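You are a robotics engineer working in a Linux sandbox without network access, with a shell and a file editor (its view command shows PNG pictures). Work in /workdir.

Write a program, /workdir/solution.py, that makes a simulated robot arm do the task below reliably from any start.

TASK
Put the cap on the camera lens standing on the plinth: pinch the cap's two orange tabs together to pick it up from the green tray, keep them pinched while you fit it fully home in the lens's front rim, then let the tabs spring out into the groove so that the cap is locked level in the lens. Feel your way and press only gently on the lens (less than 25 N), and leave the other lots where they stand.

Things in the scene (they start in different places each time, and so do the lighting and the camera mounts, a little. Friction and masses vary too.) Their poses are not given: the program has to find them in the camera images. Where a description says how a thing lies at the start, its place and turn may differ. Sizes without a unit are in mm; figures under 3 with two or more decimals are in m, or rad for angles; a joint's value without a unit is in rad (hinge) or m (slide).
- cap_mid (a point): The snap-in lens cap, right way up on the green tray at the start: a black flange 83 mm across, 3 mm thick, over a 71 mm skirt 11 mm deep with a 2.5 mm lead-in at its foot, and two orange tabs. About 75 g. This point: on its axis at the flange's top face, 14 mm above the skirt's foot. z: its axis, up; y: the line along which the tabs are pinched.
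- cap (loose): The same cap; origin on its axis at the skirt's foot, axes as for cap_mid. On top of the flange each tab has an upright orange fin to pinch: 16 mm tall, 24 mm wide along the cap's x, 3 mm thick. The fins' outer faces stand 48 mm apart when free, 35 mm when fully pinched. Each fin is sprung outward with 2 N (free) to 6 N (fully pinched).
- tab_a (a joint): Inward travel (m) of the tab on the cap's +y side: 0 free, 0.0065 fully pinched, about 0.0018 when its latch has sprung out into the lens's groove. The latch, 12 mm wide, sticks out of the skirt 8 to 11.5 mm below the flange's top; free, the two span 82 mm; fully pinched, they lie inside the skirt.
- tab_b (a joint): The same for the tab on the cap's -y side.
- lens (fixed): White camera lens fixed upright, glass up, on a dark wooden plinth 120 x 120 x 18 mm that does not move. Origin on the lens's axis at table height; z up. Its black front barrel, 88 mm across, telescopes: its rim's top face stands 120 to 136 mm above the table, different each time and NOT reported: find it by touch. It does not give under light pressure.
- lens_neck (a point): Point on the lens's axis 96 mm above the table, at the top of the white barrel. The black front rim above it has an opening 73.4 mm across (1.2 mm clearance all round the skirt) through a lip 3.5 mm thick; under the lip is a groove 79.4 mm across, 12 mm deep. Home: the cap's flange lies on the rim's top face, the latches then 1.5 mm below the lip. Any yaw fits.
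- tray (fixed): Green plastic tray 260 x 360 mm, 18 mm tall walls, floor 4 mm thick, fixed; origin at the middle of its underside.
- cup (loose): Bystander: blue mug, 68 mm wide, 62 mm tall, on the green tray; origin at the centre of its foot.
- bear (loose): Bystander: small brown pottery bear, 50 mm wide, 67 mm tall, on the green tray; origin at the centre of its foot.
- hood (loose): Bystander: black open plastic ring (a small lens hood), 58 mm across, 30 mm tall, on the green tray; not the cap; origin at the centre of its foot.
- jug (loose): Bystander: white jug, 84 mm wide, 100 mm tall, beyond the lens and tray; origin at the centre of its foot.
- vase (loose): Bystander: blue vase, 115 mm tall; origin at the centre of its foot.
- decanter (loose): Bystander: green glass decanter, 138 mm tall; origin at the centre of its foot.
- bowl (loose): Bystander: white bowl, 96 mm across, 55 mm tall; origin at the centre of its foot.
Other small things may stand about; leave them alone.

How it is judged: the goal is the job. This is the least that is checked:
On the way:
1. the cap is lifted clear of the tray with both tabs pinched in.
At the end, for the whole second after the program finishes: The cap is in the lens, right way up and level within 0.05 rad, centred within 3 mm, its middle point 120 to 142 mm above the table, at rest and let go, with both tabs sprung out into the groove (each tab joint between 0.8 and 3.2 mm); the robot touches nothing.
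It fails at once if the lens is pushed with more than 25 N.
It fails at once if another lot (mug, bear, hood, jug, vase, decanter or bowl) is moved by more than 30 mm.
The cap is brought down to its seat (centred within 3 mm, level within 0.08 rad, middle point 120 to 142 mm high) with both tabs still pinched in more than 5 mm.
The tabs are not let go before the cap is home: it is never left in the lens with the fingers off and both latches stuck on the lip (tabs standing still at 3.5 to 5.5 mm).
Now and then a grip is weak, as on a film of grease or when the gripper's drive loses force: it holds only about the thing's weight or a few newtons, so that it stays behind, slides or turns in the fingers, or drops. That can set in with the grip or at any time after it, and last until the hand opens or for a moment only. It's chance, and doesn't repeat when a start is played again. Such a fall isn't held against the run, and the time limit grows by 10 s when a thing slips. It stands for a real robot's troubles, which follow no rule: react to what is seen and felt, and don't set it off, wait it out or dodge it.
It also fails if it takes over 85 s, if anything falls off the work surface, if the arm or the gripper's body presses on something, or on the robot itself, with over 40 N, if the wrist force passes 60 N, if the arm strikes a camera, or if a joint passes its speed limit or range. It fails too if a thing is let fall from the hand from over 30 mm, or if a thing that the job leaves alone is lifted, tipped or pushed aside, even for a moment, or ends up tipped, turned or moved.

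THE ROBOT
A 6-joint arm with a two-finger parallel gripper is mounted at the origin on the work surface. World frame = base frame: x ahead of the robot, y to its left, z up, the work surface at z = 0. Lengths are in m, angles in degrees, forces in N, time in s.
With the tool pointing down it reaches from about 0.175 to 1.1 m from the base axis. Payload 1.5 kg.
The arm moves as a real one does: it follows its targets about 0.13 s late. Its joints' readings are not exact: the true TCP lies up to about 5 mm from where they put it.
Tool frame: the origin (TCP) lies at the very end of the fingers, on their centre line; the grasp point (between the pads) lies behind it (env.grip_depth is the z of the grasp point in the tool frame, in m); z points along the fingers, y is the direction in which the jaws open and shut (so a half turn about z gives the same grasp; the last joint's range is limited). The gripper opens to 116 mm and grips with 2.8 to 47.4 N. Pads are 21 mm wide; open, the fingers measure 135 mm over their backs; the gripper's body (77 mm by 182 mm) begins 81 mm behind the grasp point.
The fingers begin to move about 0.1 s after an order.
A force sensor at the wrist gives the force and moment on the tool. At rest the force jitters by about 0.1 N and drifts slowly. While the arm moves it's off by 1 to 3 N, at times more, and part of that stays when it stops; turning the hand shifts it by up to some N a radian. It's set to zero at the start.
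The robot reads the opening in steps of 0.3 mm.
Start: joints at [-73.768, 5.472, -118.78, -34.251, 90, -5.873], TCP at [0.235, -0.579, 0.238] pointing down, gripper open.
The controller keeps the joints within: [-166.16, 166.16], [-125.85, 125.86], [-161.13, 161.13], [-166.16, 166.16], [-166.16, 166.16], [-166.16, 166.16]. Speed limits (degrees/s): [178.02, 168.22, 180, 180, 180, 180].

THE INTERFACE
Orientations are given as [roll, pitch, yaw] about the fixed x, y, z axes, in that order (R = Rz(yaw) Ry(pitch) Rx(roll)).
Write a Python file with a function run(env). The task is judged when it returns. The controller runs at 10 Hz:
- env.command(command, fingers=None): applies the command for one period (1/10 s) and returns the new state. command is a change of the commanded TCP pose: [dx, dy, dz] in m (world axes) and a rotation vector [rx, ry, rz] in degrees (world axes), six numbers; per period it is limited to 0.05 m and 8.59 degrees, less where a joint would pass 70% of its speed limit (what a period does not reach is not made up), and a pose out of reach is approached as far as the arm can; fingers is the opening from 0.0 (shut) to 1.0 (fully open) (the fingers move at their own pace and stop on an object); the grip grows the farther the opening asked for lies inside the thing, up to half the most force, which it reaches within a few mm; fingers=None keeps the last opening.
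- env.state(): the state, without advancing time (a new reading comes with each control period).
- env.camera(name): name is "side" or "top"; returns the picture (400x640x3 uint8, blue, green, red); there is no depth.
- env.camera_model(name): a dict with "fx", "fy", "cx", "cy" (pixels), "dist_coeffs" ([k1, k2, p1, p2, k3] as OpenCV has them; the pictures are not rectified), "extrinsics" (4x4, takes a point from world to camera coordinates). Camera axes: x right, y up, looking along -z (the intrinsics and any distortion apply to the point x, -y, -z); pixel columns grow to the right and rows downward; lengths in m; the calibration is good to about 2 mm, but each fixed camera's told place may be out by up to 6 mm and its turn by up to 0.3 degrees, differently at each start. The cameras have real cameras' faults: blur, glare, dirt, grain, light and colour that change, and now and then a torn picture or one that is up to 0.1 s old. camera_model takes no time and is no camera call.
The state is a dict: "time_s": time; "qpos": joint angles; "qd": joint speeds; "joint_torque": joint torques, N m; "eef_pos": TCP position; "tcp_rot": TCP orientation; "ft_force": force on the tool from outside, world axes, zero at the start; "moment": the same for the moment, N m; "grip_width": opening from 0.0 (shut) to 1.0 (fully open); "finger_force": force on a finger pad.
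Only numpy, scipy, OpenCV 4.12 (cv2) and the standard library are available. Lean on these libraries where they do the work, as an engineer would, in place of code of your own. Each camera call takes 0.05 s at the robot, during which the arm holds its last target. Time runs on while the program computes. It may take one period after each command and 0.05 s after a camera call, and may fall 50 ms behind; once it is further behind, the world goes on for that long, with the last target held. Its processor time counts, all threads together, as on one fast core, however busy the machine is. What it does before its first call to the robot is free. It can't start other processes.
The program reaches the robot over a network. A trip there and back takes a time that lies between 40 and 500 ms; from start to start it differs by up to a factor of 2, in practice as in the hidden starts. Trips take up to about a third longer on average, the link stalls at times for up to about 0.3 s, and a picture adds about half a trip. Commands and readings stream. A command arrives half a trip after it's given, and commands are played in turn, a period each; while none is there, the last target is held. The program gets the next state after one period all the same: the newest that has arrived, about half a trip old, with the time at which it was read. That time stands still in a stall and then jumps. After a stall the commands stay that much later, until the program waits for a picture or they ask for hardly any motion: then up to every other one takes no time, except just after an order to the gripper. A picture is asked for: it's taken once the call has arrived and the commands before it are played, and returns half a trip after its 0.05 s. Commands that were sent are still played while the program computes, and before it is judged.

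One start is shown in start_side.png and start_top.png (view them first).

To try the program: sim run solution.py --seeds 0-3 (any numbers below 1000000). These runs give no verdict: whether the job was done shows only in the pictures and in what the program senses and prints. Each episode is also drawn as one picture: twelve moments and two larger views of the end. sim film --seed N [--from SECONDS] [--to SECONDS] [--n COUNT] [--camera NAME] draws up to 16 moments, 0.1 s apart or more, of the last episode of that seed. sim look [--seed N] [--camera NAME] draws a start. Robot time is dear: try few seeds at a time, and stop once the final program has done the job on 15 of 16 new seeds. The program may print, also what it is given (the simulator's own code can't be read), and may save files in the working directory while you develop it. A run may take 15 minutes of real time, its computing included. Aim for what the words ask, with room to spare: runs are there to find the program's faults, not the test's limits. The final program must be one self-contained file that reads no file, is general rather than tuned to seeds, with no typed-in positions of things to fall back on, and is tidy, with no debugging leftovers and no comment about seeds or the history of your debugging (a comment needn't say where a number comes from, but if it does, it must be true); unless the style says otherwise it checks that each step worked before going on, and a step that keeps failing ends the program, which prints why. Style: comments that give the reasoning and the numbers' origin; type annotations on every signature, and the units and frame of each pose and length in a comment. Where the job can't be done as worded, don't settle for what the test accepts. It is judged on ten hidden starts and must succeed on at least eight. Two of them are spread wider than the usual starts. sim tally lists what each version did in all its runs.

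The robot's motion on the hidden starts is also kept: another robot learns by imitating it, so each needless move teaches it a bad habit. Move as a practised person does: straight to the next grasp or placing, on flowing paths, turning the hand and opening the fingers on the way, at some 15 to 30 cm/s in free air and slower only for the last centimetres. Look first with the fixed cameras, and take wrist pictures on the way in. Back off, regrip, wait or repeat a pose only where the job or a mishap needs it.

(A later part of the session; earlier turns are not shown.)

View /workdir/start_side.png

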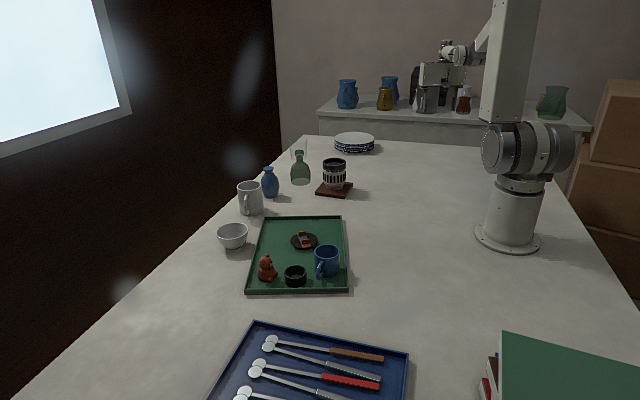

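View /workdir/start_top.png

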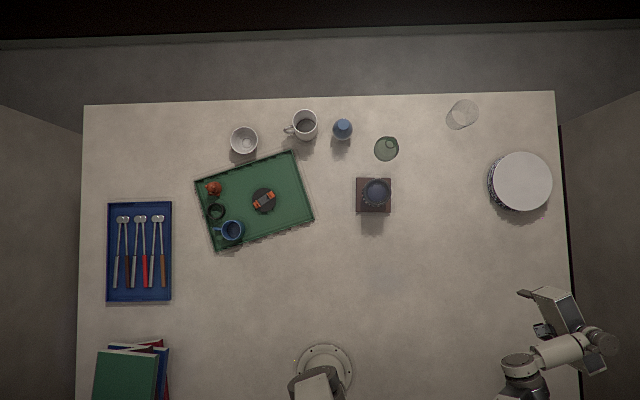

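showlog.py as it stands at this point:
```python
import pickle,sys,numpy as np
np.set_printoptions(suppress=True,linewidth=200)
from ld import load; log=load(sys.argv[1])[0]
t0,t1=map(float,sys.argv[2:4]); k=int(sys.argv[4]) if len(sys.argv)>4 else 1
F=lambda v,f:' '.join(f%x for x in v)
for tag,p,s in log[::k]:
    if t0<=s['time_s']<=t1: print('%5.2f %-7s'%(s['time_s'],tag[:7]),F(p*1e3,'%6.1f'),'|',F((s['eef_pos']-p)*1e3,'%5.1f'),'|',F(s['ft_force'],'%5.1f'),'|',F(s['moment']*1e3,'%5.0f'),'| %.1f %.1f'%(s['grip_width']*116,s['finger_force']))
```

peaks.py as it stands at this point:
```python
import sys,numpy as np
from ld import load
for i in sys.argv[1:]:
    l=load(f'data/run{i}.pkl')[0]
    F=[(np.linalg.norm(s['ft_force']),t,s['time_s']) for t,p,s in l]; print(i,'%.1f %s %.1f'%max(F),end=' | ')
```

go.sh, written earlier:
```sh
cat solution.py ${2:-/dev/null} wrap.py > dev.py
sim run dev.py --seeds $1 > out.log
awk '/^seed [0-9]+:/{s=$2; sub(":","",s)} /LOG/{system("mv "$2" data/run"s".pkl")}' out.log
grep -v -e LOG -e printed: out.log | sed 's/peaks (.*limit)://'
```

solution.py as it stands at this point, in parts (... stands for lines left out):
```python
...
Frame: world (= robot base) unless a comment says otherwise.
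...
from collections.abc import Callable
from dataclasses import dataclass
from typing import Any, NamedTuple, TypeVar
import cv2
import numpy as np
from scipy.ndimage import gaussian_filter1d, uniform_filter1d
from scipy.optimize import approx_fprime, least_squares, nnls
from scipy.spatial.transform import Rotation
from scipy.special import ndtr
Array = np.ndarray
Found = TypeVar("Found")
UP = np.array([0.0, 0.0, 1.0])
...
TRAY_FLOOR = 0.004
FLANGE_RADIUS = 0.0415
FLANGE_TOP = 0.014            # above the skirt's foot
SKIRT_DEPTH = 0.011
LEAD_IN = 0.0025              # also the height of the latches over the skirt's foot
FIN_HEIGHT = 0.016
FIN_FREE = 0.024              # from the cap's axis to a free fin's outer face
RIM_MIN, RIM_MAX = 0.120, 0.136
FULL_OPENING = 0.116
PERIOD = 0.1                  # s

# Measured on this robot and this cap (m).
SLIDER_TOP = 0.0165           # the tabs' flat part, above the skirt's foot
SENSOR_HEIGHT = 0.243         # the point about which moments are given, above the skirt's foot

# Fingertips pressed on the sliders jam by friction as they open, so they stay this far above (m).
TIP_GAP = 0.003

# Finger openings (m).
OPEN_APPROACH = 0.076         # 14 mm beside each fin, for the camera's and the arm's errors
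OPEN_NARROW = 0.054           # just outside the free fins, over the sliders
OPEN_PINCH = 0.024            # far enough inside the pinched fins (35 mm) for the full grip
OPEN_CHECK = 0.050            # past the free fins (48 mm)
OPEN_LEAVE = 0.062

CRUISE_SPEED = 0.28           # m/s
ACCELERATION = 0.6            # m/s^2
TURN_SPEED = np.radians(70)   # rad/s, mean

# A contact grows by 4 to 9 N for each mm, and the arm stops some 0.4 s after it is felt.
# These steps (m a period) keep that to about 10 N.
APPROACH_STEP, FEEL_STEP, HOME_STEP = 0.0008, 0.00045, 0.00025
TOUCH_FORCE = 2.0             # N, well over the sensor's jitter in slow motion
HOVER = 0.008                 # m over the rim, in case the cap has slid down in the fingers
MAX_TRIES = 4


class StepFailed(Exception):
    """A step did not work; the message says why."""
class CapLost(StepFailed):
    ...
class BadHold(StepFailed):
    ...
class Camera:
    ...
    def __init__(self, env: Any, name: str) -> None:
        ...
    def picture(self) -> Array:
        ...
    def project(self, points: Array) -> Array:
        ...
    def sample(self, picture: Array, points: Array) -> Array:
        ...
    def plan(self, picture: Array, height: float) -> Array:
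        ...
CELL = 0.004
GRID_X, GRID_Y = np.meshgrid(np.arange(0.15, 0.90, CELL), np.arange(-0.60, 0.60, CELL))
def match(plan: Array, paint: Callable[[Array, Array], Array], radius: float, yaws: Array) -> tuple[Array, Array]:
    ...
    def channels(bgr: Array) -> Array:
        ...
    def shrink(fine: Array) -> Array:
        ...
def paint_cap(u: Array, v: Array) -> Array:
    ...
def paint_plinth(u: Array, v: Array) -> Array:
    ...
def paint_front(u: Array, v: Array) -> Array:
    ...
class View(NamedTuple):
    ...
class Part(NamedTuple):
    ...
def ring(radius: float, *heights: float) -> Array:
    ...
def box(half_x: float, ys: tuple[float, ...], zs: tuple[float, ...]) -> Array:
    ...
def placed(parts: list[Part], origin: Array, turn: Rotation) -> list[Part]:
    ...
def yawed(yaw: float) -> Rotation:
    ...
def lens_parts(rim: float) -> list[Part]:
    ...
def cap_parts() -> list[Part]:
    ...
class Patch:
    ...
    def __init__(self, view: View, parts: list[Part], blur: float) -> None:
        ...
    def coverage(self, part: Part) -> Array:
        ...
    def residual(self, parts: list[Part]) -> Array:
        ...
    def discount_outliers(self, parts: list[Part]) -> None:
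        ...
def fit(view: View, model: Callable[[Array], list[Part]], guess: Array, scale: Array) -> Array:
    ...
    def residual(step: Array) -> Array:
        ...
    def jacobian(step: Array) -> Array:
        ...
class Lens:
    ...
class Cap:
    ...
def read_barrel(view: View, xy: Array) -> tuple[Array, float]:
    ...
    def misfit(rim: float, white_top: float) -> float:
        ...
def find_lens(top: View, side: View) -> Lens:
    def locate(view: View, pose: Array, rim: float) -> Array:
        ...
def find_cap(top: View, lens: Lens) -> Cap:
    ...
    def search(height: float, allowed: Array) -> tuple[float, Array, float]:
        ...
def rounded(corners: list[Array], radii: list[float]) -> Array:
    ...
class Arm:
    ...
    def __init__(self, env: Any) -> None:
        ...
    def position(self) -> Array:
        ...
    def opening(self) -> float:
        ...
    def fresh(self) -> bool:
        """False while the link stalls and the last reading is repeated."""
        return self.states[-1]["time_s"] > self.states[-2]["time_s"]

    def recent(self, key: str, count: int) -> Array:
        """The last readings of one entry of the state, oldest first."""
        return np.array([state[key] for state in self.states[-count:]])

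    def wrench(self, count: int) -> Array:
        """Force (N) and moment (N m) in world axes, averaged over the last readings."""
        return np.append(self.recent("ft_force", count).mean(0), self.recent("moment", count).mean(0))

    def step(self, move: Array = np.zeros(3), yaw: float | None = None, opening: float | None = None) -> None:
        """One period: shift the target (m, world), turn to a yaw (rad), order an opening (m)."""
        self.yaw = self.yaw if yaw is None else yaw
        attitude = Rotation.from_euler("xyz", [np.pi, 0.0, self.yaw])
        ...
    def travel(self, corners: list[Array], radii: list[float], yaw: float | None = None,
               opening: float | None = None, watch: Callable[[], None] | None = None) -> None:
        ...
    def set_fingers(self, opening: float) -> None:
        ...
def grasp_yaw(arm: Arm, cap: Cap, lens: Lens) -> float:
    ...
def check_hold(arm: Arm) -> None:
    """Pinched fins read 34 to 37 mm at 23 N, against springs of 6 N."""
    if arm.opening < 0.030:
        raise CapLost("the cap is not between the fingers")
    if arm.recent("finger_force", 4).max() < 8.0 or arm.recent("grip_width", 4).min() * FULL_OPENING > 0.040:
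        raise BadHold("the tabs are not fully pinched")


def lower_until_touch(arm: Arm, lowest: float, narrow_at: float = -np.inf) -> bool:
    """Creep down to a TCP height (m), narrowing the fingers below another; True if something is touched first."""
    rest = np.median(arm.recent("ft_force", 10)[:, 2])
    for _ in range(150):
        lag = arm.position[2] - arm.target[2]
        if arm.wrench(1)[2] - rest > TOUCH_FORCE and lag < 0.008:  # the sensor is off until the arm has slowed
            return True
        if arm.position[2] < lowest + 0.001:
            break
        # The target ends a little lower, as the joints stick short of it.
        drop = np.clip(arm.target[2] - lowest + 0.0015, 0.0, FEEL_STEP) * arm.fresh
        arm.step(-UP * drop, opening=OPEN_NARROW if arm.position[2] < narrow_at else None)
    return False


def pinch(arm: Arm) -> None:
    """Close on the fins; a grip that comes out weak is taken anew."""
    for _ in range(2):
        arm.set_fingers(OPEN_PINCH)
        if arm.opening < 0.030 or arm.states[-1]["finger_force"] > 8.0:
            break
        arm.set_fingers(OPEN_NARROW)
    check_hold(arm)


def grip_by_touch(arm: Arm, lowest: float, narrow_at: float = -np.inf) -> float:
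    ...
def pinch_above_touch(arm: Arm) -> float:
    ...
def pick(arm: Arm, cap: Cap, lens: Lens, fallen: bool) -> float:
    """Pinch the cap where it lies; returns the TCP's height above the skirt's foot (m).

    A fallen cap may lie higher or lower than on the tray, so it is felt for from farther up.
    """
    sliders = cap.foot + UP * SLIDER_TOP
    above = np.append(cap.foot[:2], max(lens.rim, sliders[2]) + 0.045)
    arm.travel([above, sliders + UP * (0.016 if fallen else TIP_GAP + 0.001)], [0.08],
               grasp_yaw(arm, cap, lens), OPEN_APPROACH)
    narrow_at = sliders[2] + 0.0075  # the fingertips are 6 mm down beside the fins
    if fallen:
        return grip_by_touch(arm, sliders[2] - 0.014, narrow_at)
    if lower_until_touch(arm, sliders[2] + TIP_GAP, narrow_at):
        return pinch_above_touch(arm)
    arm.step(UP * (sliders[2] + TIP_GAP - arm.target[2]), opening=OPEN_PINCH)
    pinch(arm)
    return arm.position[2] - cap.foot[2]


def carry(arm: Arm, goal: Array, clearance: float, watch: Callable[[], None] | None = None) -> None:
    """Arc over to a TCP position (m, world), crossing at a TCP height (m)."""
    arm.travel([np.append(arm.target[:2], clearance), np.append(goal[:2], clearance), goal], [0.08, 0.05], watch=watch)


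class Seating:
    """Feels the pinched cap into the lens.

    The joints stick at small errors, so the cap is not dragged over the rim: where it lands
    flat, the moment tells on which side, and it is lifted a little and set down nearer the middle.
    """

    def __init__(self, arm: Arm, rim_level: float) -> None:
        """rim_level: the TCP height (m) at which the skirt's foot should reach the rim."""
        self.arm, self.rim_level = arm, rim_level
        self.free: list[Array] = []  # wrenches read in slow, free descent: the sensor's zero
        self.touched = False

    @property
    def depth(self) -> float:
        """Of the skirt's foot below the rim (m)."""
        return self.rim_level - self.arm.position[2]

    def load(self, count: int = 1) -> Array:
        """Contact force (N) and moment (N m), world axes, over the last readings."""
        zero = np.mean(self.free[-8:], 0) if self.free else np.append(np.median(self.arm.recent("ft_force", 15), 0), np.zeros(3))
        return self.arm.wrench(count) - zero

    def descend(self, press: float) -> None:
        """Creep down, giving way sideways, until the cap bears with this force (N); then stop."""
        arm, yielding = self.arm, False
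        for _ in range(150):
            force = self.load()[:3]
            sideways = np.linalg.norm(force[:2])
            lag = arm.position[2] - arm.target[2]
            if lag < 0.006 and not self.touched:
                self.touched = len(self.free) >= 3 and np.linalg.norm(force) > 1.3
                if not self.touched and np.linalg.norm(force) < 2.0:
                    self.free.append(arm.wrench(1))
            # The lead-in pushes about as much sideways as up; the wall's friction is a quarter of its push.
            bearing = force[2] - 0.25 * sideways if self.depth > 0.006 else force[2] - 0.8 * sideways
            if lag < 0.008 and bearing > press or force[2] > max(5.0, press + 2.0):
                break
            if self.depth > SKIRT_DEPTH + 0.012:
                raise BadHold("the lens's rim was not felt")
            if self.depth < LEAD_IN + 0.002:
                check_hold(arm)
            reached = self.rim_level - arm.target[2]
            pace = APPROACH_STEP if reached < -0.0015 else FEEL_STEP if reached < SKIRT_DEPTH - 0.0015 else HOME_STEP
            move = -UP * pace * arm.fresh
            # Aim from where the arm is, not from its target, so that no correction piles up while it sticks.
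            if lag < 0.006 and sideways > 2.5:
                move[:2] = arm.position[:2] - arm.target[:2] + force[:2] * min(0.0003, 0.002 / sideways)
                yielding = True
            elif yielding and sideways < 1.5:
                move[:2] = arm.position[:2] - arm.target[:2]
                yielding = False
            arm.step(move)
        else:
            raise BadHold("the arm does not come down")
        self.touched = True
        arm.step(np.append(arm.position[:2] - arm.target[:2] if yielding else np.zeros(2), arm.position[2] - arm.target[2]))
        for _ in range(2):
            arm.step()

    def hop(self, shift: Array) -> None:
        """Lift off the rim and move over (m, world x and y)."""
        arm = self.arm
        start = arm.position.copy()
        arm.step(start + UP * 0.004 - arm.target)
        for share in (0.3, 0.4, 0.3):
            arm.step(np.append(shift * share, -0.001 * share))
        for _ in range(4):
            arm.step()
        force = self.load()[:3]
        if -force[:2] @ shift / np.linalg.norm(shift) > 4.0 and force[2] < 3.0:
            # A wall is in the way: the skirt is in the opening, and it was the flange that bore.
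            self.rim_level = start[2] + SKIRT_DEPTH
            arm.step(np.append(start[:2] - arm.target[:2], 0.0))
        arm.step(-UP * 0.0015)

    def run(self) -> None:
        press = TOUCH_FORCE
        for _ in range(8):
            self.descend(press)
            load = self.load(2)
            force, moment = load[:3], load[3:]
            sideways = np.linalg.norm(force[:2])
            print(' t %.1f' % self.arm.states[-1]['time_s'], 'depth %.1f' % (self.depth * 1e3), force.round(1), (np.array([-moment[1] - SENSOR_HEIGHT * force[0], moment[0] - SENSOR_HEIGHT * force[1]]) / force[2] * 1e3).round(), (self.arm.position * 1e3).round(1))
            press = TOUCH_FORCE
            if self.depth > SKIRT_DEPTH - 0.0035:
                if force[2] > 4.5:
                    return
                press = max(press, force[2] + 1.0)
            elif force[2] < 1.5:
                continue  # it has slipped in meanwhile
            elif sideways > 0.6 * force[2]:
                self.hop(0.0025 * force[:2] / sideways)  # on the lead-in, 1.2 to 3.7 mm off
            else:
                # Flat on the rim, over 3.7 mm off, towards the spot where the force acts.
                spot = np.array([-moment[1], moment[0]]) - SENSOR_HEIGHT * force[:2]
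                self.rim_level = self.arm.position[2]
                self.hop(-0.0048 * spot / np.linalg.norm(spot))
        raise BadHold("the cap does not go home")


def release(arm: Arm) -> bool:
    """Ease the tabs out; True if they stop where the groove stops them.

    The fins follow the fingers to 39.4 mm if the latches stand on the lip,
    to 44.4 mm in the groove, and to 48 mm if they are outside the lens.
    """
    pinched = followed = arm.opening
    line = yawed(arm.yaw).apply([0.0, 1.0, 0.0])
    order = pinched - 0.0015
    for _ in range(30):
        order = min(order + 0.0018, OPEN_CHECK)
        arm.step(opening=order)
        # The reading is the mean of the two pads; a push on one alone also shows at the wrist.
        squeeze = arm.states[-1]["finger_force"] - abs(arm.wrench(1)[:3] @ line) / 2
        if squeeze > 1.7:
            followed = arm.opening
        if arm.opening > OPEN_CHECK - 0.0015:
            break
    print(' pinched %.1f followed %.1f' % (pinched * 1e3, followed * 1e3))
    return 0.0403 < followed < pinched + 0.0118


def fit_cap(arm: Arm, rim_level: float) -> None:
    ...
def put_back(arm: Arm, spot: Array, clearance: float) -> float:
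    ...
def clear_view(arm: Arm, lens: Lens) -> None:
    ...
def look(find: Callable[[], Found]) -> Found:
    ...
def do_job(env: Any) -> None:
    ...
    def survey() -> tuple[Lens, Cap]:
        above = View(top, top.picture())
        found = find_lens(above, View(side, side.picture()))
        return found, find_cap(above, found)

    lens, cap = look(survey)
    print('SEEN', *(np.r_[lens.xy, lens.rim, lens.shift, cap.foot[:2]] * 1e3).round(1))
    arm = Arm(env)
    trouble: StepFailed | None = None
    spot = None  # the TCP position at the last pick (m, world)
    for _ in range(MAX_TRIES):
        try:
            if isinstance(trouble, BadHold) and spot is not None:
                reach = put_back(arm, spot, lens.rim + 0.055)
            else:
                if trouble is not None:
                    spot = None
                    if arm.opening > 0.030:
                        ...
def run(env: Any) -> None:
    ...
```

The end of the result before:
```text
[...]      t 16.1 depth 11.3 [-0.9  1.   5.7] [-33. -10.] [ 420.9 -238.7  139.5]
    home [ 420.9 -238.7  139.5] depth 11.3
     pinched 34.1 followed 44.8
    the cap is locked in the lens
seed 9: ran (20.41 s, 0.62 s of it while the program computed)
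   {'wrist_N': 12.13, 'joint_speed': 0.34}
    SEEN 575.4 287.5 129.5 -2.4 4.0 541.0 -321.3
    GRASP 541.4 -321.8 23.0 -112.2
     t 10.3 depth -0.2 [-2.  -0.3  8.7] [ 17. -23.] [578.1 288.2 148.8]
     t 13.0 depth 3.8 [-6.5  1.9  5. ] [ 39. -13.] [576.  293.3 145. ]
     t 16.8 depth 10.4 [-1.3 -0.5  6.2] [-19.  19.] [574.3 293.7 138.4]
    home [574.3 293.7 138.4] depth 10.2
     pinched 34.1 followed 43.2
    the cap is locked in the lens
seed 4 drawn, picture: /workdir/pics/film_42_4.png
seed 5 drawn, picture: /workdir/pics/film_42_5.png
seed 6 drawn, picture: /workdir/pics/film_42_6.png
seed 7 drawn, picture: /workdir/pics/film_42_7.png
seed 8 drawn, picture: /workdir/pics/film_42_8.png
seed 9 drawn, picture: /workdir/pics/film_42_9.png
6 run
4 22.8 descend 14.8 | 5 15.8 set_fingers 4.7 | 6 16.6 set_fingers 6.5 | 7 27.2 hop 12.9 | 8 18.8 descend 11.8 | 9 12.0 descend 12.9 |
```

```bash
cd /workdir; python3 showlog.py data/run7.pkl 11.4 13.6; echo; python3 showlog.py data/run8.pkl 10.2 12.3; echo;  python3 showlog.py data/run4.pkl 13.5 15.3; echo; python3 showlog.py data/run6.pkl 5 7;echo; python3 showlog.py data/run5.pkl 3.5 5.2
```

```text
11.67 descend  570.7  209.0  150.3 |   0.9  -0.2   2.5 |   0.1  -0.1  -0.9 |     3    -3     0 | 34.1 23.7
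11.77 descend  570.7  209.0  149.9 |   1.0  -0.2   2.9 |   0.2  -0.5  -0.9 |     6    -4    -3 | 34.1 23.7
11.87 descend  570.7  209.0  149.4 |   1.1  -0.1   3.4 |  -0.1  -0.1  -0.8 |     6    -8    -6 | 34.1 23.7
11.93 descend  570.7  209.0  149.0 |   1.2  -0.1   3.9 |   0.3  -0.0  -0.6 |    17    -6    -1 | 34.1 23.7
12.07 descend  570.7  209.0  148.5 |   1.3  -0.1   3.7 |  -0.5  -0.3  -0.1 |    12    82     5 | 34.1 23.7
12.16 descend  570.7  209.0  148.1 |   1.4  -0.1   4.0 |  -1.1  -0.2   0.9 |   -17   263    -3 | 34.1 23.7
12.27 descend  570.7  209.0  147.6 |   1.5  -0.0   4.3 |  -3.4  -0.5   2.8 |  -105   706   -18 | 34.1 23.7
12.36 descend  571.2  208.8  147.2 |   1.0   0.2   4.5 |  -5.2  -0.8   6.4 |  -128   993    -6 | 34.1 23.7
12.47 descend  572.2  209.0  151.7 |  -0.0   0.1  -0.3 |  -7.9  -1.2  10.0 |  -247  1425   -38 | 34.1 23.8
12.57 descend  572.2  209.0  151.7 |   0.0   0.1  -0.5 | -10.5  -1.5  13.4 |  -368  1974   -61 | 34.1 23.8
12.67 descend  572.2  209.0  151.7 |   0.1   0.1  -0.7 | -13.2  -2.1  16.8 |  -485  2535   -62 | 34.1 23.8
12.76 hop      572.3  209.1  155.0 |  -0.0   0.0  -4.3 | -16.0  -2.5  19.8 |  -581  3041   -71 | 34.1 23.9
12.87 hop      571.5  209.0  154.7 |   0.7   0.1  -4.1 | -17.4  -2.7  20.8 |  -643  3284   -75 | 34.1 23.9
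12.97 hop      570.5  208.8  154.3 |   1.7   0.3  -3.7 | -17.1  -3.1  20.7 |  -630  3285   -70 | 34.1 23.9
13.07 hop      569.8  208.7  154.0 |   2.1   0.3  -3.5 | -10.5  -1.2  15.6 |  -226  1931   -23 | 34.1 23.9
13.16 hop      569.8  208.7  154.0 |   0.8   0.0  -3.8 |   0.2   0.1  -0.6 |    33    -1     1 | 34.1 23.7
13.27 hop      569.8  208.7  154.0 |   0.2  -0.1  -3.3 |   0.1  -0.1  -1.1 |     9    -0    -3 | 34.1 23.7
13.37 hop      569.8  208.7  154.0 |   0.4  -0.1  -1.5 |  -0.0  -0.4  -0.7 |    15     1    -5 | 34.1 23.7
13.47 hop      569.8  208.7  154.0 |   0.6  -0.0   0.1 |   0.1  -0.1  -0.9 |    10    -2     3 | 34.1 23.7
13.57 hop      569.8  208.7  152.5 |   0.6  -0.0   2.3 |   0.1  -0.1  -0.8 |    12     4    -6 | 34.1 23.7

10.22 descend  422.4 -238.2  151.6 |   0.6  -0.6   4.9 |   1.5   0.4  -0.9 |    10     2   -22 | 33.8 23.7
10.32 descend  422.4 -238.2  151.1 |   0.3  -0.5   4.4 |   1.8   0.4  -1.0 |    13     5   -13 | 33.8 23.7
10.43 descend  422.4 -238.2  150.7 |   0.3  -0.6   3.8 |   1.7   0.5  -0.8 |    21     1   -14 | 33.8 23.7
10.53 descend  422.4 -238.2  150.2 |   0.2  -0.5   3.4 |   1.3   0.4  -0.9 |    21    11   -20 | 33.8 23.7
10.62 descend  422.4 -238.2  149.8 |   0.2  -0.5   3.1 |   1.9   0.2  -0.6 |    13   -12   -24 | 33.8 23.7
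10.72 descend  422.4 -238.2  149.3 |   0.1  -0.5   2.8 |   1.5   0.1  -0.8 |    12     4   -17 | 33.8 23.7
10.82 descend  422.4 -238.2  148.9 |   0.1  -0.5   2.8 |   1.6   0.6  -0.8 |    14     7    -8 | 33.8 23.7
10.93 descend  422.4 -238.2  148.4 |   0.1  -0.5   2.8 |   1.5   0.4  -1.0 |    22    -4   -12 | 33.8 23.7
11.03 descend  422.4 -238.2  148.0 |   0.1  -0.5   2.8 |   1.7   0.5  -0.8 |    24    -5   -23 | 33.8 23.7
11.12 descend  422.4 -238.2  147.5 |   0.1  -0.5   2.8 |   1.8   0.5  -0.9 |     2    -0   -18 | 33.8 23.7
11.22 descend  422.4 -238.2  147.1 |   0.1  -0.5   2.8 |   1.7   0.6  -0.8 |    21     6    -9 | 33.8 23.7
11.32 descend  422.4 -238.2  146.6 |   0.1  -0.5   2.8 |   1.6   0.4  -0.5 |    47    28   -16 | 33.8 23.7
11.43 descend  422.4 -238.2  146.2 |   0.1  -0.5   2.9 |  -0.1   1.2   1.4 |   159   318    -2 | 34.1 23.7
11.52 descend  422.4 -238.2  145.7 |   0.2  -0.6   3.0 |  -2.6   2.3   4.7 |   382   777     5 | 34.1 23.7
11.62 descend  422.4 -238.2  148.8 |   0.2  -0.6  -0.3 |  -5.9   3.7   9.1 |   655  1418    16 | 34.1 23.7
11.72 descend  422.4 -238.2  148.8 |   0.2  -0.6  -0.6 |  -8.4   4.6  11.8 |   915  1895    33 | 34.1 23.8
11.82 descend  422.4 -238.2  148.8 |   0.2  -0.6  -1.0 | -10.5   5.5  14.6 |  1090  2259    48 | 34.1 23.8
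11.93 hop      422.6 -238.8  151.8 |  -0.1   0.1  -4.5 | -10.1   5.4  13.5 |   988  2208    19 | 34.1 23.8
12.03 hop      421.9 -238.5  151.5 |   0.5  -0.2  -4.2 | -10.4   5.5  13.5 |  1048  2263    19 | 34.1 23.8
12.12 hop      420.9 -238.1  151.1 |   1.5  -0.6  -3.8 | -10.3   5.2  13.2 |  1040  2243    25 | 34.1 23.8
12.22 hop      420.2 -237.8  150.8 |   1.6  -0.4  -3.1 |   1.4   0.8  -0.3 |    41    85   -10 | 33.8 23.7

13.51 descend  581.4 -297.0  149.7 |  -0.7   0.0   1.9 |   0.3  -0.1  -0.9 |     6     4     3 | 34.1 23.7
13.61 descend  581.4 -297.0  149.2 |  -0.1  -0.4   2.5 |   0.3  -0.1  -0.7 |    -0   -23     5 | 34.1 23.7
13.71 descend  581.4 -297.0  148.8 |   0.3  -0.6   2.8 |   0.2   0.2  -0.5 |     6   -10    -4 | 34.1 23.7
13.81 descend  581.4 -297.0  148.3 |   0.5  -0.7   3.1 |   0.2  -0.2  -0.8 |     8   -11    -3 | 34.1 23.7
13.91 descend  581.4 -297.0  147.9 |   0.7  -0.9   3.3 |   0.2  -0.2  -0.7 |     4   -11    -3 | 34.1 23.7
14.01 descend  581.4 -297.0  147.4 |   0.9  -1.0   3.4 |   0.3   0.1  -0.4 |     0   -13     2 | 34.1 23.7
14.11 descend  581.4 -297.0  147.0 |   1.1  -1.1   3.6 |   0.3  -0.0  -0.8 |   -10    -3     3 | 34.1 23.7
14.21 descend  581.4 -297.0  146.5 |   1.2  -1.2   3.7 |  -0.0  -0.0  -0.1 |    11    18     9 | 34.1 23.7
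14.30 descend  581.4 -297.0  146.1 |   1.3  -1.2   3.9 |  -1.2   0.5   1.1 |   130   273    14 | 34.1 23.7
14.41 descend  581.4 -297.0  145.6 |   1.4  -1.3   4.1 |  -3.5   1.7   4.1 |   360   759    31 | 34.1 23.7
14.51 descend  581.7 -297.8  145.2 |   1.2  -0.6   4.4 |  -6.5   2.5   7.4 |   604  1331    56 | 34.1 23.7
14.61 descend  582.9 -298.4  149.5 |   0.1  -0.1  -0.2 |  -9.3   3.9  10.5 |   859  1891    67 | 34.1 23.7
14.71 descend  582.9 -298.4  149.5 |   0.0  -0.1  -0.4 | -11.0   4.4  13.4 |   943  2132    65 | 34.1 23.8
14.81 descend  582.9 -298.4  149.5 |   0.0  -0.1  -0.7 | -14.1   5.2  17.1 |  1186  2740    59 | 34.1 23.8
14.91 hop      582.9 -298.5  152.9 |  -0.4  -0.2  -4.7 |  -5.2   1.3  -2.5 |   355  1264     2 | 34.1 23.7
15.01 hop      582.2 -298.3  152.6 |  -0.0  -0.4  -4.5 |  -4.0   1.1  -0.5 |   288   945     0 | 34.1 23.7
15.11 hop      581.3 -297.9  152.2 |   0.8  -0.6  -4.2 |  -1.5  -0.1  -0.4 |    57   364   -11 | 34.1 23.7
15.21 hop      580.6 -297.6  151.9 |   0.8  -0.4  -4.5 |   0.6  -0.2  -0.6 |     6   -13     1 | 34.1 23.7

 5.06 pick     446.3  272.7   36.3 |  -0.4  -0.8  72.9 |  -0.9   0.1   0.7 |    29    38   -30 | 76.0 0.0
 5.15 pick     446.3  272.7   27.4 |   2.0   0.9  58.8 |  -0.3   0.2  -0.5 |    26    13   -28 | 76.0 0.0
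 5.26 pick     446.3  272.7   24.5 |   1.1   0.5  36.6 |  -1.3  -0.1  -1.2 |   -11    44   -41 | 76.0 0.0
 5.36 lower_u  446.3  272.7   24.1 |   0.4   0.2  20.2 |  -0.5  -0.2  -1.4 |     1    42   -30 | 76.0 0.0
 5.45 lower_u  446.3  272.7   23.6 |   0.1   0.0  10.7 |  -0.8  -0.4  -0.2 |     0    29   -37 | 76.0 0.0
 5.56 lower_u  446.3  272.7   23.2 |  -0.4  -0.2   5.1 |  -1.1  -0.9   0.1 |    -0    36   -28 | 76.0 0.0
 5.66 lower_u  446.3  272.7   22.7 |  -0.4  -0.2   3.8 |  -0.8  -0.5   0.1 |     4    28   -31 | 76.0 0.0
 5.75 lower_u  446.3  272.7   22.3 |  -0.4  -0.2   3.7 |  -1.3  -0.2   0.3 |    12    28   -34 | 76.0 0.0
 5.86 lower_u  446.3  272.7   22.0 |  -0.6  -0.3   2.9 |  -1.1  -0.2   0.0 |     4    25   -23 | 76.0 0.0
 5.96 lower_u  446.3  272.7   22.0 |  -1.0  -0.4   1.8 |  -1.1  -0.3   0.2 |    11    31   -27 | 76.0 0.0
 6.06 pick     446.3  272.7   23.5 |  -1.2  -0.5  -0.6 |  -1.3  -0.1   0.1 |     6    37   -34 | 67.9 0.0
 6.16 set_fin  446.3  272.7   23.5 |  -1.3  -0.6  -1.2 |  -1.0  -0.3   0.3 |     2    21   -33 | 57.0 0.1
 6.25 set_fin  446.3  272.7   23.5 |  -1.3  -0.6  -1.3 |  -1.0  -0.1   0.3 |    60    40   -28 | 54.5 0.1
 6.36 set_fin  446.3  272.7   23.5 |  -1.3  -0.7  -1.3 |  -1.3  -0.4   1.3 |   -24    99   -27 | 46.0 2.7
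 6.46 set_fin  446.3  272.7   23.5 |  -1.2  -0.7  -1.2 |  -5.3  -2.5  15.5 |  -423   863   -50 | 34.1 25.0
 6.56 set_fin  446.3  272.7   23.5 |  -0.9  -0.5  -1.0 |  -2.1  -0.5   2.9 |   -59   187   -31 | 33.8 23.7
 6.65 carry    446.3  272.7   26.3 |  -0.9  -0.5  -3.9 |  -1.9  -0.7   2.6 |   -76   182   -27 | 33.8 23.7
 6.76 carry    446.3  272.7   34.8 |  -0.9  -0.5 -12.0 |  -1.2  -0.2  -0.9 |    19    31   -39 | 33.8 23.7
 6.86 carry    446.3  272.7   48.8 |  -1.1  -0.6 -25.6 |  -0.9  -0.3  -0.7 |    10    26   -27 | 33.8 23.7
 6.95 carry    446.3  272.7   68.6 |  -1.1  -0.6 -43.2 |  -1.2  -0.2  -0.8 |    15    29   -44 | 33.8 23.7

 3.54 pick     480.0 -222.7   24.5 |   2.4  -2.4  26.2 |   0.1  -1.2  -0.6 |   -35     9    45 | 76.0 0.0
 3.64 lower_u  480.0 -222.7   24.1 |   2.1  -2.2  13.5 |  -0.3  -0.8  -0.8 |   -34    17    46 | 76.0 0.0
 3.68 lower_u  480.0 -222.7   23.6 |   2.0  -2.1  10.2 |  -0.1  -0.6  -0.4 |   -24    21    43 | 76.0 0.0
 3.84 lower_u  480.0 -222.7   23.2 |   1.9  -1.9   4.6 |  -0.4  -1.4  -0.2 |   -46    16    45 | 76.0 0.0
 3.94 lower_u  480.0 -222.7   22.7 |   1.4  -1.5   4.3 |  -0.2  -1.0   0.2 |   -27    26    43 | 76.0 0.0
 4.04 lower_u  480.0 -222.7   22.3 |   1.0  -1.2   4.0 |   0.0  -1.1   0.6 |   -34    10    43 | 76.0 0.0
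 4.14 lower_u  480.0 -222.7   22.0 |   0.7  -1.0   3.2 |  -0.4  -1.0  -0.2 |   -47     7    34 | 76.0 0.0
 4.24 lower_u  480.0 -222.7   22.0 |   0.4  -0.8   2.2 |   0.0  -0.9   0.1 |   -37    14    39 | 67.9 0.0
 4.34 pick     480.0 -222.7   23.5 |   0.2  -0.7  -0.1 |  -0.0  -0.8   0.5 |   -31     7    46 | 57.0 0.0
 4.44 set_fin  480.0 -222.7   23.5 |   0.2  -0.6  -0.5 |  -0.0  -1.1   0.3 |   -86    -3    46 | 54.5 0.1
 4.53 set_fin  480.0 -222.7   23.5 |   0.1  -0.6  -0.6 |  -0.3  -1.1   0.3 |   -64     6    37 | 54.1 0.1
 4.64 set_fin  480.0 -222.7   23.5 |   0.2  -0.6  -0.6 |  -0.4  -1.0   0.9 |   -50    70    46 | 46.0 2.7
 4.74 set_fin  480.0 -222.7   23.5 |   0.3  -0.7  -0.5 |  -3.1   0.9  15.5 |   335   689    34 | 34.1 24.8
 4.84 set_fin  480.0 -222.7   23.5 |   0.3  -0.7  -0.4 |  -0.1  -1.0   8.6 |   -45    11    43 | 34.1 23.7
 4.94 set_fin  480.0 -222.7   23.5 |   0.2  -0.6  -0.6 |  -0.0  -0.6   1.4 |     5   -38    42 | 42.2 3.6
 5.04 set_fin  480.0 -222.7   23.5 |   0.2  -0.6  -0.6 |   0.0  -0.7  -0.2 |   -35    22    35 | 51.9 0.0
 5.14 set_fin  480.0 -222.7   23.5 |   0.2  -0.6  -0.1 |  -0.1  -0.8   0.1 |   -23     8    32 | 53.8 0.0
```

```bash
cd /workdir; cat > exp3.py <<'E'
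def run(env):
    a=Arm(env); P=np.array([.57,-.2,.20]); a.travel([P+UP*.04,P],[.03]); rad=P[:2]/np.linalg.norm(P[:2]); tan=np.array([-rad[1],rad[0]])
    def creep(aim,level,gain,bias,pace=.0003):
        n=0;out=[]
        while a.position[2]>level-.003:
            e=(a.position[:2]-aim)@rad; lag=a.position[2]-a.target[2]
            g=aim-rad*(bias+np.clip(gain*e,-.0015,.0015)*(lag<.006))
            a.step(np.append(g-a.target[:2],-(.0008 if a.target[2]>level+.002 else pace))); n+=1
            if a.position[2]<level+.0003: out.append([(a.position[:2]-aim)@rad,(a.position[:2]-aim)@tan,a.position[2]-a.target[2]])
        o=np.array(out)*1e3; print(n,'rad %.1f..%.1f tan %.1f..%.1f lag %.1f..%.1f'%(o[:,0].min(),o[:,0].max(),o[:,1].min(),o[:,1].max(),o[:,2].min(),o[:,2].max()))
    creep(P[:2],.192,0,0)
    for up,gain,bias in((.004,0,0),(.007,0,0),(.004,.7,0),(.007,.7,0),(.005,0,.001)):
      for d in (.0045*tan,-.002*rad):
        s=a.position.copy(); aim=s[:2]+d
        a.step(UP*(s[2]+up-a.target[2])); a.step(); 
        a.step(np.append((aim-a.target[:2])/2,0)); a.step(np.append(aim-a.target[:2],0)); a.step(); a.step()
        a.step(-UP*(up-.001)/2); a.step(-UP*(up-.001)/2)
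        print(up,gain,bias,end=' : '); creep(aim,s[2],gain,bias)
E
bash go.sh 7 exp3.py
```

```text
seed 7: ran (34.54 s)
   {'wrist_N': 1.28, 'joint_speed': 0.16}
    30 rad 0.3..0.3 tan -0.6..-0.2 lag 1.9..1.9
    0.004 0 0 : 20 rad 0.3..1.4 tan -0.6..-0.5 lag 1.9..2.9
    0.004 0 0 : 20 rad 0.3..0.3 tan -0.5..0.3 lag 1.9..2.0
    0.007 0 0 : 21 rad 0.3..0.5 tan -0.4..-0.4 lag 2.2..2.5
    0.007 0 0 : 20 rad 0.3..0.6 tan 0.1..0.2 lag 1.9..2.3
    0.004 0.7 0 : 18 rad -1.2..-0.2 tan -0.3..-0.2 lag 0.3..2.7
    0.004 0.7 0 : 23 rad -0.8..1.1 tan -0.6..0.2 lag 0.8..2.9
    0.007 0.7 0 : 15 rad -1.2..-0.6 tan -0.3..-0.2 lag 0.5..2.3
    0.007 0.7 0 : 20 rad 0.1..0.2 tan 0.1..0.2 lag 1.9..2.0
    0.005 0 0.001 : 20 rad -0.7..-0.5 tan -0.5..-0.4 lag 1.9..2.1
    0.005 0 0.001 : 20 rad -0.8..-0.7 tan -0.1..0.2 lag 1.9..2.0
seed 7 drawn, picture: /workdir/pics/film_43_7.png
1 run
```

```bash
cd /workdir; python3 - <<'E'
s=open('solution.py').read()
a=s.index('class Seating'); b=s.index('def release')
s=s[:a]+'''class Seating:
    """Feels the pinched cap into the lens.

    The joints stick under sideways loads of up to some 15 N, so the cap is neither dragged over the
    rim nor forced down its lead-in: at a touch it is lifted a little and set down nearer the middle.
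    """

    def __init__(self, arm: Arm, rim_level: float) -> None:
        """rim_level: the TCP height (m) at which the skirt's foot should reach the rim."""
        self.arm, self.rim_level = arm, rim_level
        # The sensor's zero: rough from the readings on the way here, then from the slow free descent.
        self.zero = np.median(arm.wrenches(10), 0)
        self.free: list[Array] = []

    @property
    def depth(self) -> float:
        """Of the skirt's foot below the rim (m)."""
        return self.rim_level - self.arm.position[2]

    def loads(self, count: int) -> Array:
        """The last readings of the contact's force (N) and moment (N m), world axes."""
        return self.arm.wrenches(count) - self.zero

    def pace(self) -> float:
        """The next step down (m): smallest where the lead-in or the flange may meet the rim."""
        reached = self.rim_level - self.arm.target[2]  # about 2 mm ahead of the arm
        if reached < -0.001 or LEAD_IN + 0.003 < reached < SKIRT_DEPTH - 0.001:
            return FREE_STEP
        return FEEL_STEP

    def descend(self, press: float) -> None:
        """Creep down until the cap bears on something with this force (N)."""
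        arm, eased = self.arm, False
        for _ in range(150):
            force = self.loads(1)[0, :3]
            sideways = np.linalg.norm(force[:2])
            slow = arm.position[2] - arm.target[2] < 0.006
            bearing = force[2] - 0.25 * sideways  # less the friction of the opening's wall
            if bearing > press + (0.0 if slow and len(self.free) >= 3 else 2.0):
                return
            if slow and self.depth < 0 and np.linalg.norm(force) < (0.8 if len(self.free) >= 3 else 3.0):
                self.free.append(arm.wrenches(1)[0])
                self.zero = np.median(self.free[-10:], 0)
            if self.depth > SKIRT_DEPTH + 0.012:
                raise BadHold("the lens's rim was not felt")
            if self.depth < LEAD_IN or arm.opening < EMPTY:
                check_hold(arm)
            move = -UP * self.pace() * arm.fresh
            if slow and sideways > 4.0 and not eased:  # rubbing on the wall: ease off it, once
                move[:2], eased = 0.001 * force[:2] / sideways, True
            arm.step(move)
        raise BadHold("the arm does not come down")

    def hop(self) -> None:
        """Lift off the rim just touched, and come down again nearer the middle."""
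        arm = self.arm
        start = arm.position.copy()
        # A brisk move frees all joints, so the arm then comes down within 0.5 mm of its aim.
        arm.step(UP * (start[2] + HOP_HEIGHT - arm.target[2]))
        for _ in range(3):
            arm.step()
        loads = self.loads(4)
        load = np.average(loads, 0, np.maximum(loads[:, 2], 0.01) ** 2)
        force, moment = load[:3], load[3:]
        spot = np.array([-moment[1], moment[0]]) - SENSOR_HEIGHT * force[:2]  # where it acts, times force[2]
        sideways = np.linalg.norm(force[:2])
        print(' t %.1f' % arm.states[-1]['time_s'], 'depth %.1f' % ((self.rim_level - start[2]) * 1e3), force.round(1), (spot / force[2] * 1e3).round(), (start * 1e3).round(1))
        if sideways > 0.5 * force[2]:
            shift = 0.0021 * force[:2] / sideways  # on the lead-in: 1.2 to 3.7 mm off
        else:
            shift = -0.0048 * spot / np.linalg.norm(spot)  # flat on the rim: over 3.7 mm off, towards the spot
            self.rim_level = start[2] + 0.0003  # the touch was felt a little way in
        for share in (0.5, 1.0, 1.0):
            arm.step(np.append(start[:2] + shift * share - arm.target[:2], 0.0))
        for _ in range(2):
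            arm.step(-UP * (HOP_HEIGHT - 0.0015) / 2)
        push = self.loads(1)[0, :3]
        if -push[:2] @ shift > 3.0 * np.linalg.norm(shift) and push[2] < 2.0:
            # A wall is in the way: the skirt is in the opening, and it was the flange that bore.
            self.rim_level = start[2] + SKIRT_DEPTH
            arm.step(np.append(start[:2] - arm.target[:2], 0.0))

    def run(self) -> None:
        arm, press = self.arm, 1.2
        for _ in range(10):
            self.descend(press)
            if self.depth < SKIRT_DEPTH - 0.004:
                self.hop()
                continue
            arm.step(UP * (arm.position[2] - arm.target[2]))
            for _ in range(2):
                arm.step()
            force = self.loads(2).mean(0)[:3]
            print(' t %.1f' % arm.states[-1]['time_s'], 'deep %.1f' % (self.depth * 1e3), force.round(1))
            if force[2] - 0.25 * np.linalg.norm(force[:2]) > HOME_FORCE:
                return
            press = HOME_FORCE
        raise BadHold("the cap does not go home")


'''+s[b:]
s=s.replace('''    def wrench(self, count: int) -> Array:
        """Force (N) and moment (N m) in world axes, averaged over the last readings."""
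        return np.append(self.recent("ft_force", count).mean(0), self.recent("moment", count).mean(0))''','''    def wrenches(self, count: int) -> Array:
        """The last readings of the wrist's force (N) and moment (N m), world axes, one a row."""
        return np.hstack([self.recent("ft_force", count), self.recent("moment", count)])''')
s=s.replace("arm.wrench(1)[2]","arm.wrenches(1)[0, 2]").replace("arm.wrench(1)[:3]","arm.wrenches(1)[0, :3]").replace("arm.opening < 0.030","arm.opening < EMPTY").replace("arm.opening > 0.030","arm.opening > EMPTY")
s=s.replace("APPROACH_STEP, FEEL_STEP, HOME_STEP = 0.0008, 0.00045, 0.00025\n","FREE_STEP, FEEL_STEP = 0.00055, 0.0003\nHOME_FORCE = 3.0\nHOP_HEIGHT = 0.0065\nEMPTY = 0.030\n")
s=s.replace("if arm.position[2] < lowest + 0.001:","if arm.position[2] < lowest + 0.0015:").replace("lowest + 0.0015, 0.0, FEEL_STEP)","lowest + 0.002, 0.0, 0.0004)").replace("TIP_GAP + 0.001)","TIP_GAP + 0.0015)").replace("TIP_GAP = 0.003\n","TIP_GAP = 0.0035\n")
open('solution.py','w').write(s)
E
bash go.sh 10-17 fin.py; python3 peaks.py 10 11 12 13 14 15 16 17; cat out.log >> all.log
```

```text
seed 10: ran (20.02 s, 0.62 s of it while the program computed)
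   {'wrist_N': 9.55, 'joint_speed': 0.24}
    SEEN 430.1 -285.6 132.5 -0.2 1.8 522.4 105.5
    GRASP 522.2 105.2 23.6 33.2
     t 11.5 depth 0.3 [-1.4  0.8  6.3] [ 7. 27.] [ 430.4 -286.3  151.8]
     t 16.3 deep 11.2 [-2.   1.9  7.8]
    home [ 429.8 -292.3  140.9] depth 11.2
     pinched 34.1 followed 43.2
    the cap is locked in the lens
seed 11: ran (17.8 s, 0.57 s of it while the program computed)
   {'wrist_N': 9.67, 'joint_speed': 0.32}
    SEEN 397.0 -294.6 124.0 6.1 -0.3 431.5 56.1
    GRASP 431.3 56.2 23.7 -57.1
     t 14.0 deep 11.4 [-1.7  1.8  8.3]
    home [ 397.7 -296.   132.2] depth 11.4
     pinched 34.1 followed 44.4
    the cap is locked in the lens
seed 12: ran (17.16 s, 0.64 s of it while the program computed)
   {'wrist_N': 8.32, 'joint_speed': 0.25}
    SEEN 592.4 298.0 125.0 1.2 0.1 498.0 -130.4
    GRASP 498.6 -130.6 23.6 40.5
     t 13.3 deep 9.9 [-1.6 -0.   5.4]
    home [593.  297.7 134.8] depth 9.9
     pinched 34.1 followed 44.1
    the cap is locked in the lens
seed 13: ran (19.1 s, 0.66 s of it while the program computed)
   {'wrist_N': 7.55, 'joint_speed': 0.19}
    SEEN 573.7 335.1 127.5 -2.3 -0.7 588.7 -206.2
    GRASP 588.2 -206.3 23.4 16.4
     t 11.1 depth 0.4 [-1.1  2.2  3.1] [ 15. -50.] [574.1 334.8 146.6]
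     t 15.5 deep 10.6 [-1.   0.2  3.6]
    home [573.4 336.9 136.4] depth 10.6
     pinched 34.1 followed 43.8
    the cap is locked in the lens
seed 14: ran (18.18 s, 0.61 s of it while the program computed)
   {'wrist_N': 8.93, 'joint_speed': 0.37}
    SEEN 583.0 200.9 123.0 3.0 -0.3 556.3 -139.7
    GRASP 556.7 -140.0 24.0 -128.2
     t 10.0 depth -0.4 [-1.1 -0.2  4.6] [-33.   4.] [583.4 200.7 143.4]
     t 14.7 deep 11.3 [-5.7  1.   7.4]
    home [588.6 199.9 132.4] depth 10.5
     pinched 34.1 followed 41.0
    the cap is locked in the lens
seed 15: ran (19.23 s, 0.58 s of it while the program computed)
   {'wrist_N': 8.72, 'joint_speed': 0.32}
    SEEN 616.5 -81.2 126.5 -0.3 0.5 380.4 228.7
    GRASP 379.6 228.0 23.4 -33.2
     t 11.5 depth 0.7 [ 1.5 -2.   3. ] [-21.  38.] [617.1 -81.8 145.2]
     t 15.7 deep 9.7 [-1.1  0.5  5.5]
    home [619.  -84.3 136.2] depth 9.7
     pinched 34.1 followed 42.9
    the cap is locked in the lens
seed 16: ran (18.75 s, 0.6 s of it while the program computed)
   {'wrist_N': 7.71, 'joint_speed': 0.2}
    SEEN 558.2 172.8 121.5 3.9 -0.4 529.1 -324.4
    GRASP 529.7 -324.3 23.9 -79.6
     t 10.6 depth 1.3 [-0.   2.3  2.6] [ -9. -49.] [558.6 172.4 140.1]
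     t 15.1 deep 11.4 [-2.2 -0.5  7.8]
    home [559.3 174.3 130. ] depth 11.4
     pinched 34.1 followed 41.9
    the cap is locked in the lens
seed 17: ran (22.12 s, 0.62 s of it while the program computed)
   {'wrist_N': 6.87, 'joint_speed': 0.26}
    SEEN 563.3 -228.5 129.5 2.9 -2.1 483.4 164.9
    GRASP 483.0 165.1 23.6 42.5
     t 11.5 depth 0.6 [-1.2  0.7  5.1] [-29.  24.] [ 563.5 -229.3  148.6]
     t 13.8 depth 1.2 [-2.1 -2.3  3.8] [24. 45.] [ 567.7 -233.   147.7]
     t 18.5 deep 11.2 [-1.9  0.8  7.2]
    home [ 566.9 -235.5  137.6] depth 11.5
     pinched 34.1 followed 43.8
    the cap is locked in the lens
seed 10 drawn, picture: /workdir/pics/film_51_10.png
seed 11 drawn, picture: /workdir/pics/film_51_11.png
seed 12 drawn, picture: /workdir/pics/film_51_12.png
seed 13 drawn, picture: /workdir/pics/film_51_13.png
seed 14 drawn, picture: /workdir/pics/film_51_14.png
seed 15 drawn, picture: /workdir/pics/film_51_15.png
seed 16 drawn, picture: /workdir/pics/film_51_16.png
seed 17 drawn, picture: /workdir/pics/film_51_17.png
8 run
10 9.5 release 16.6 | 11 9.9 release 14.1 | 12 8.7 carry 5.8 | 13 7.8 carry 5.4 | 14 9.0 run 14.6 | 15 6.4 set_fingers 6.1 | 16 8.1 release 15.2 | 17 7.4 release 18.6 |
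```

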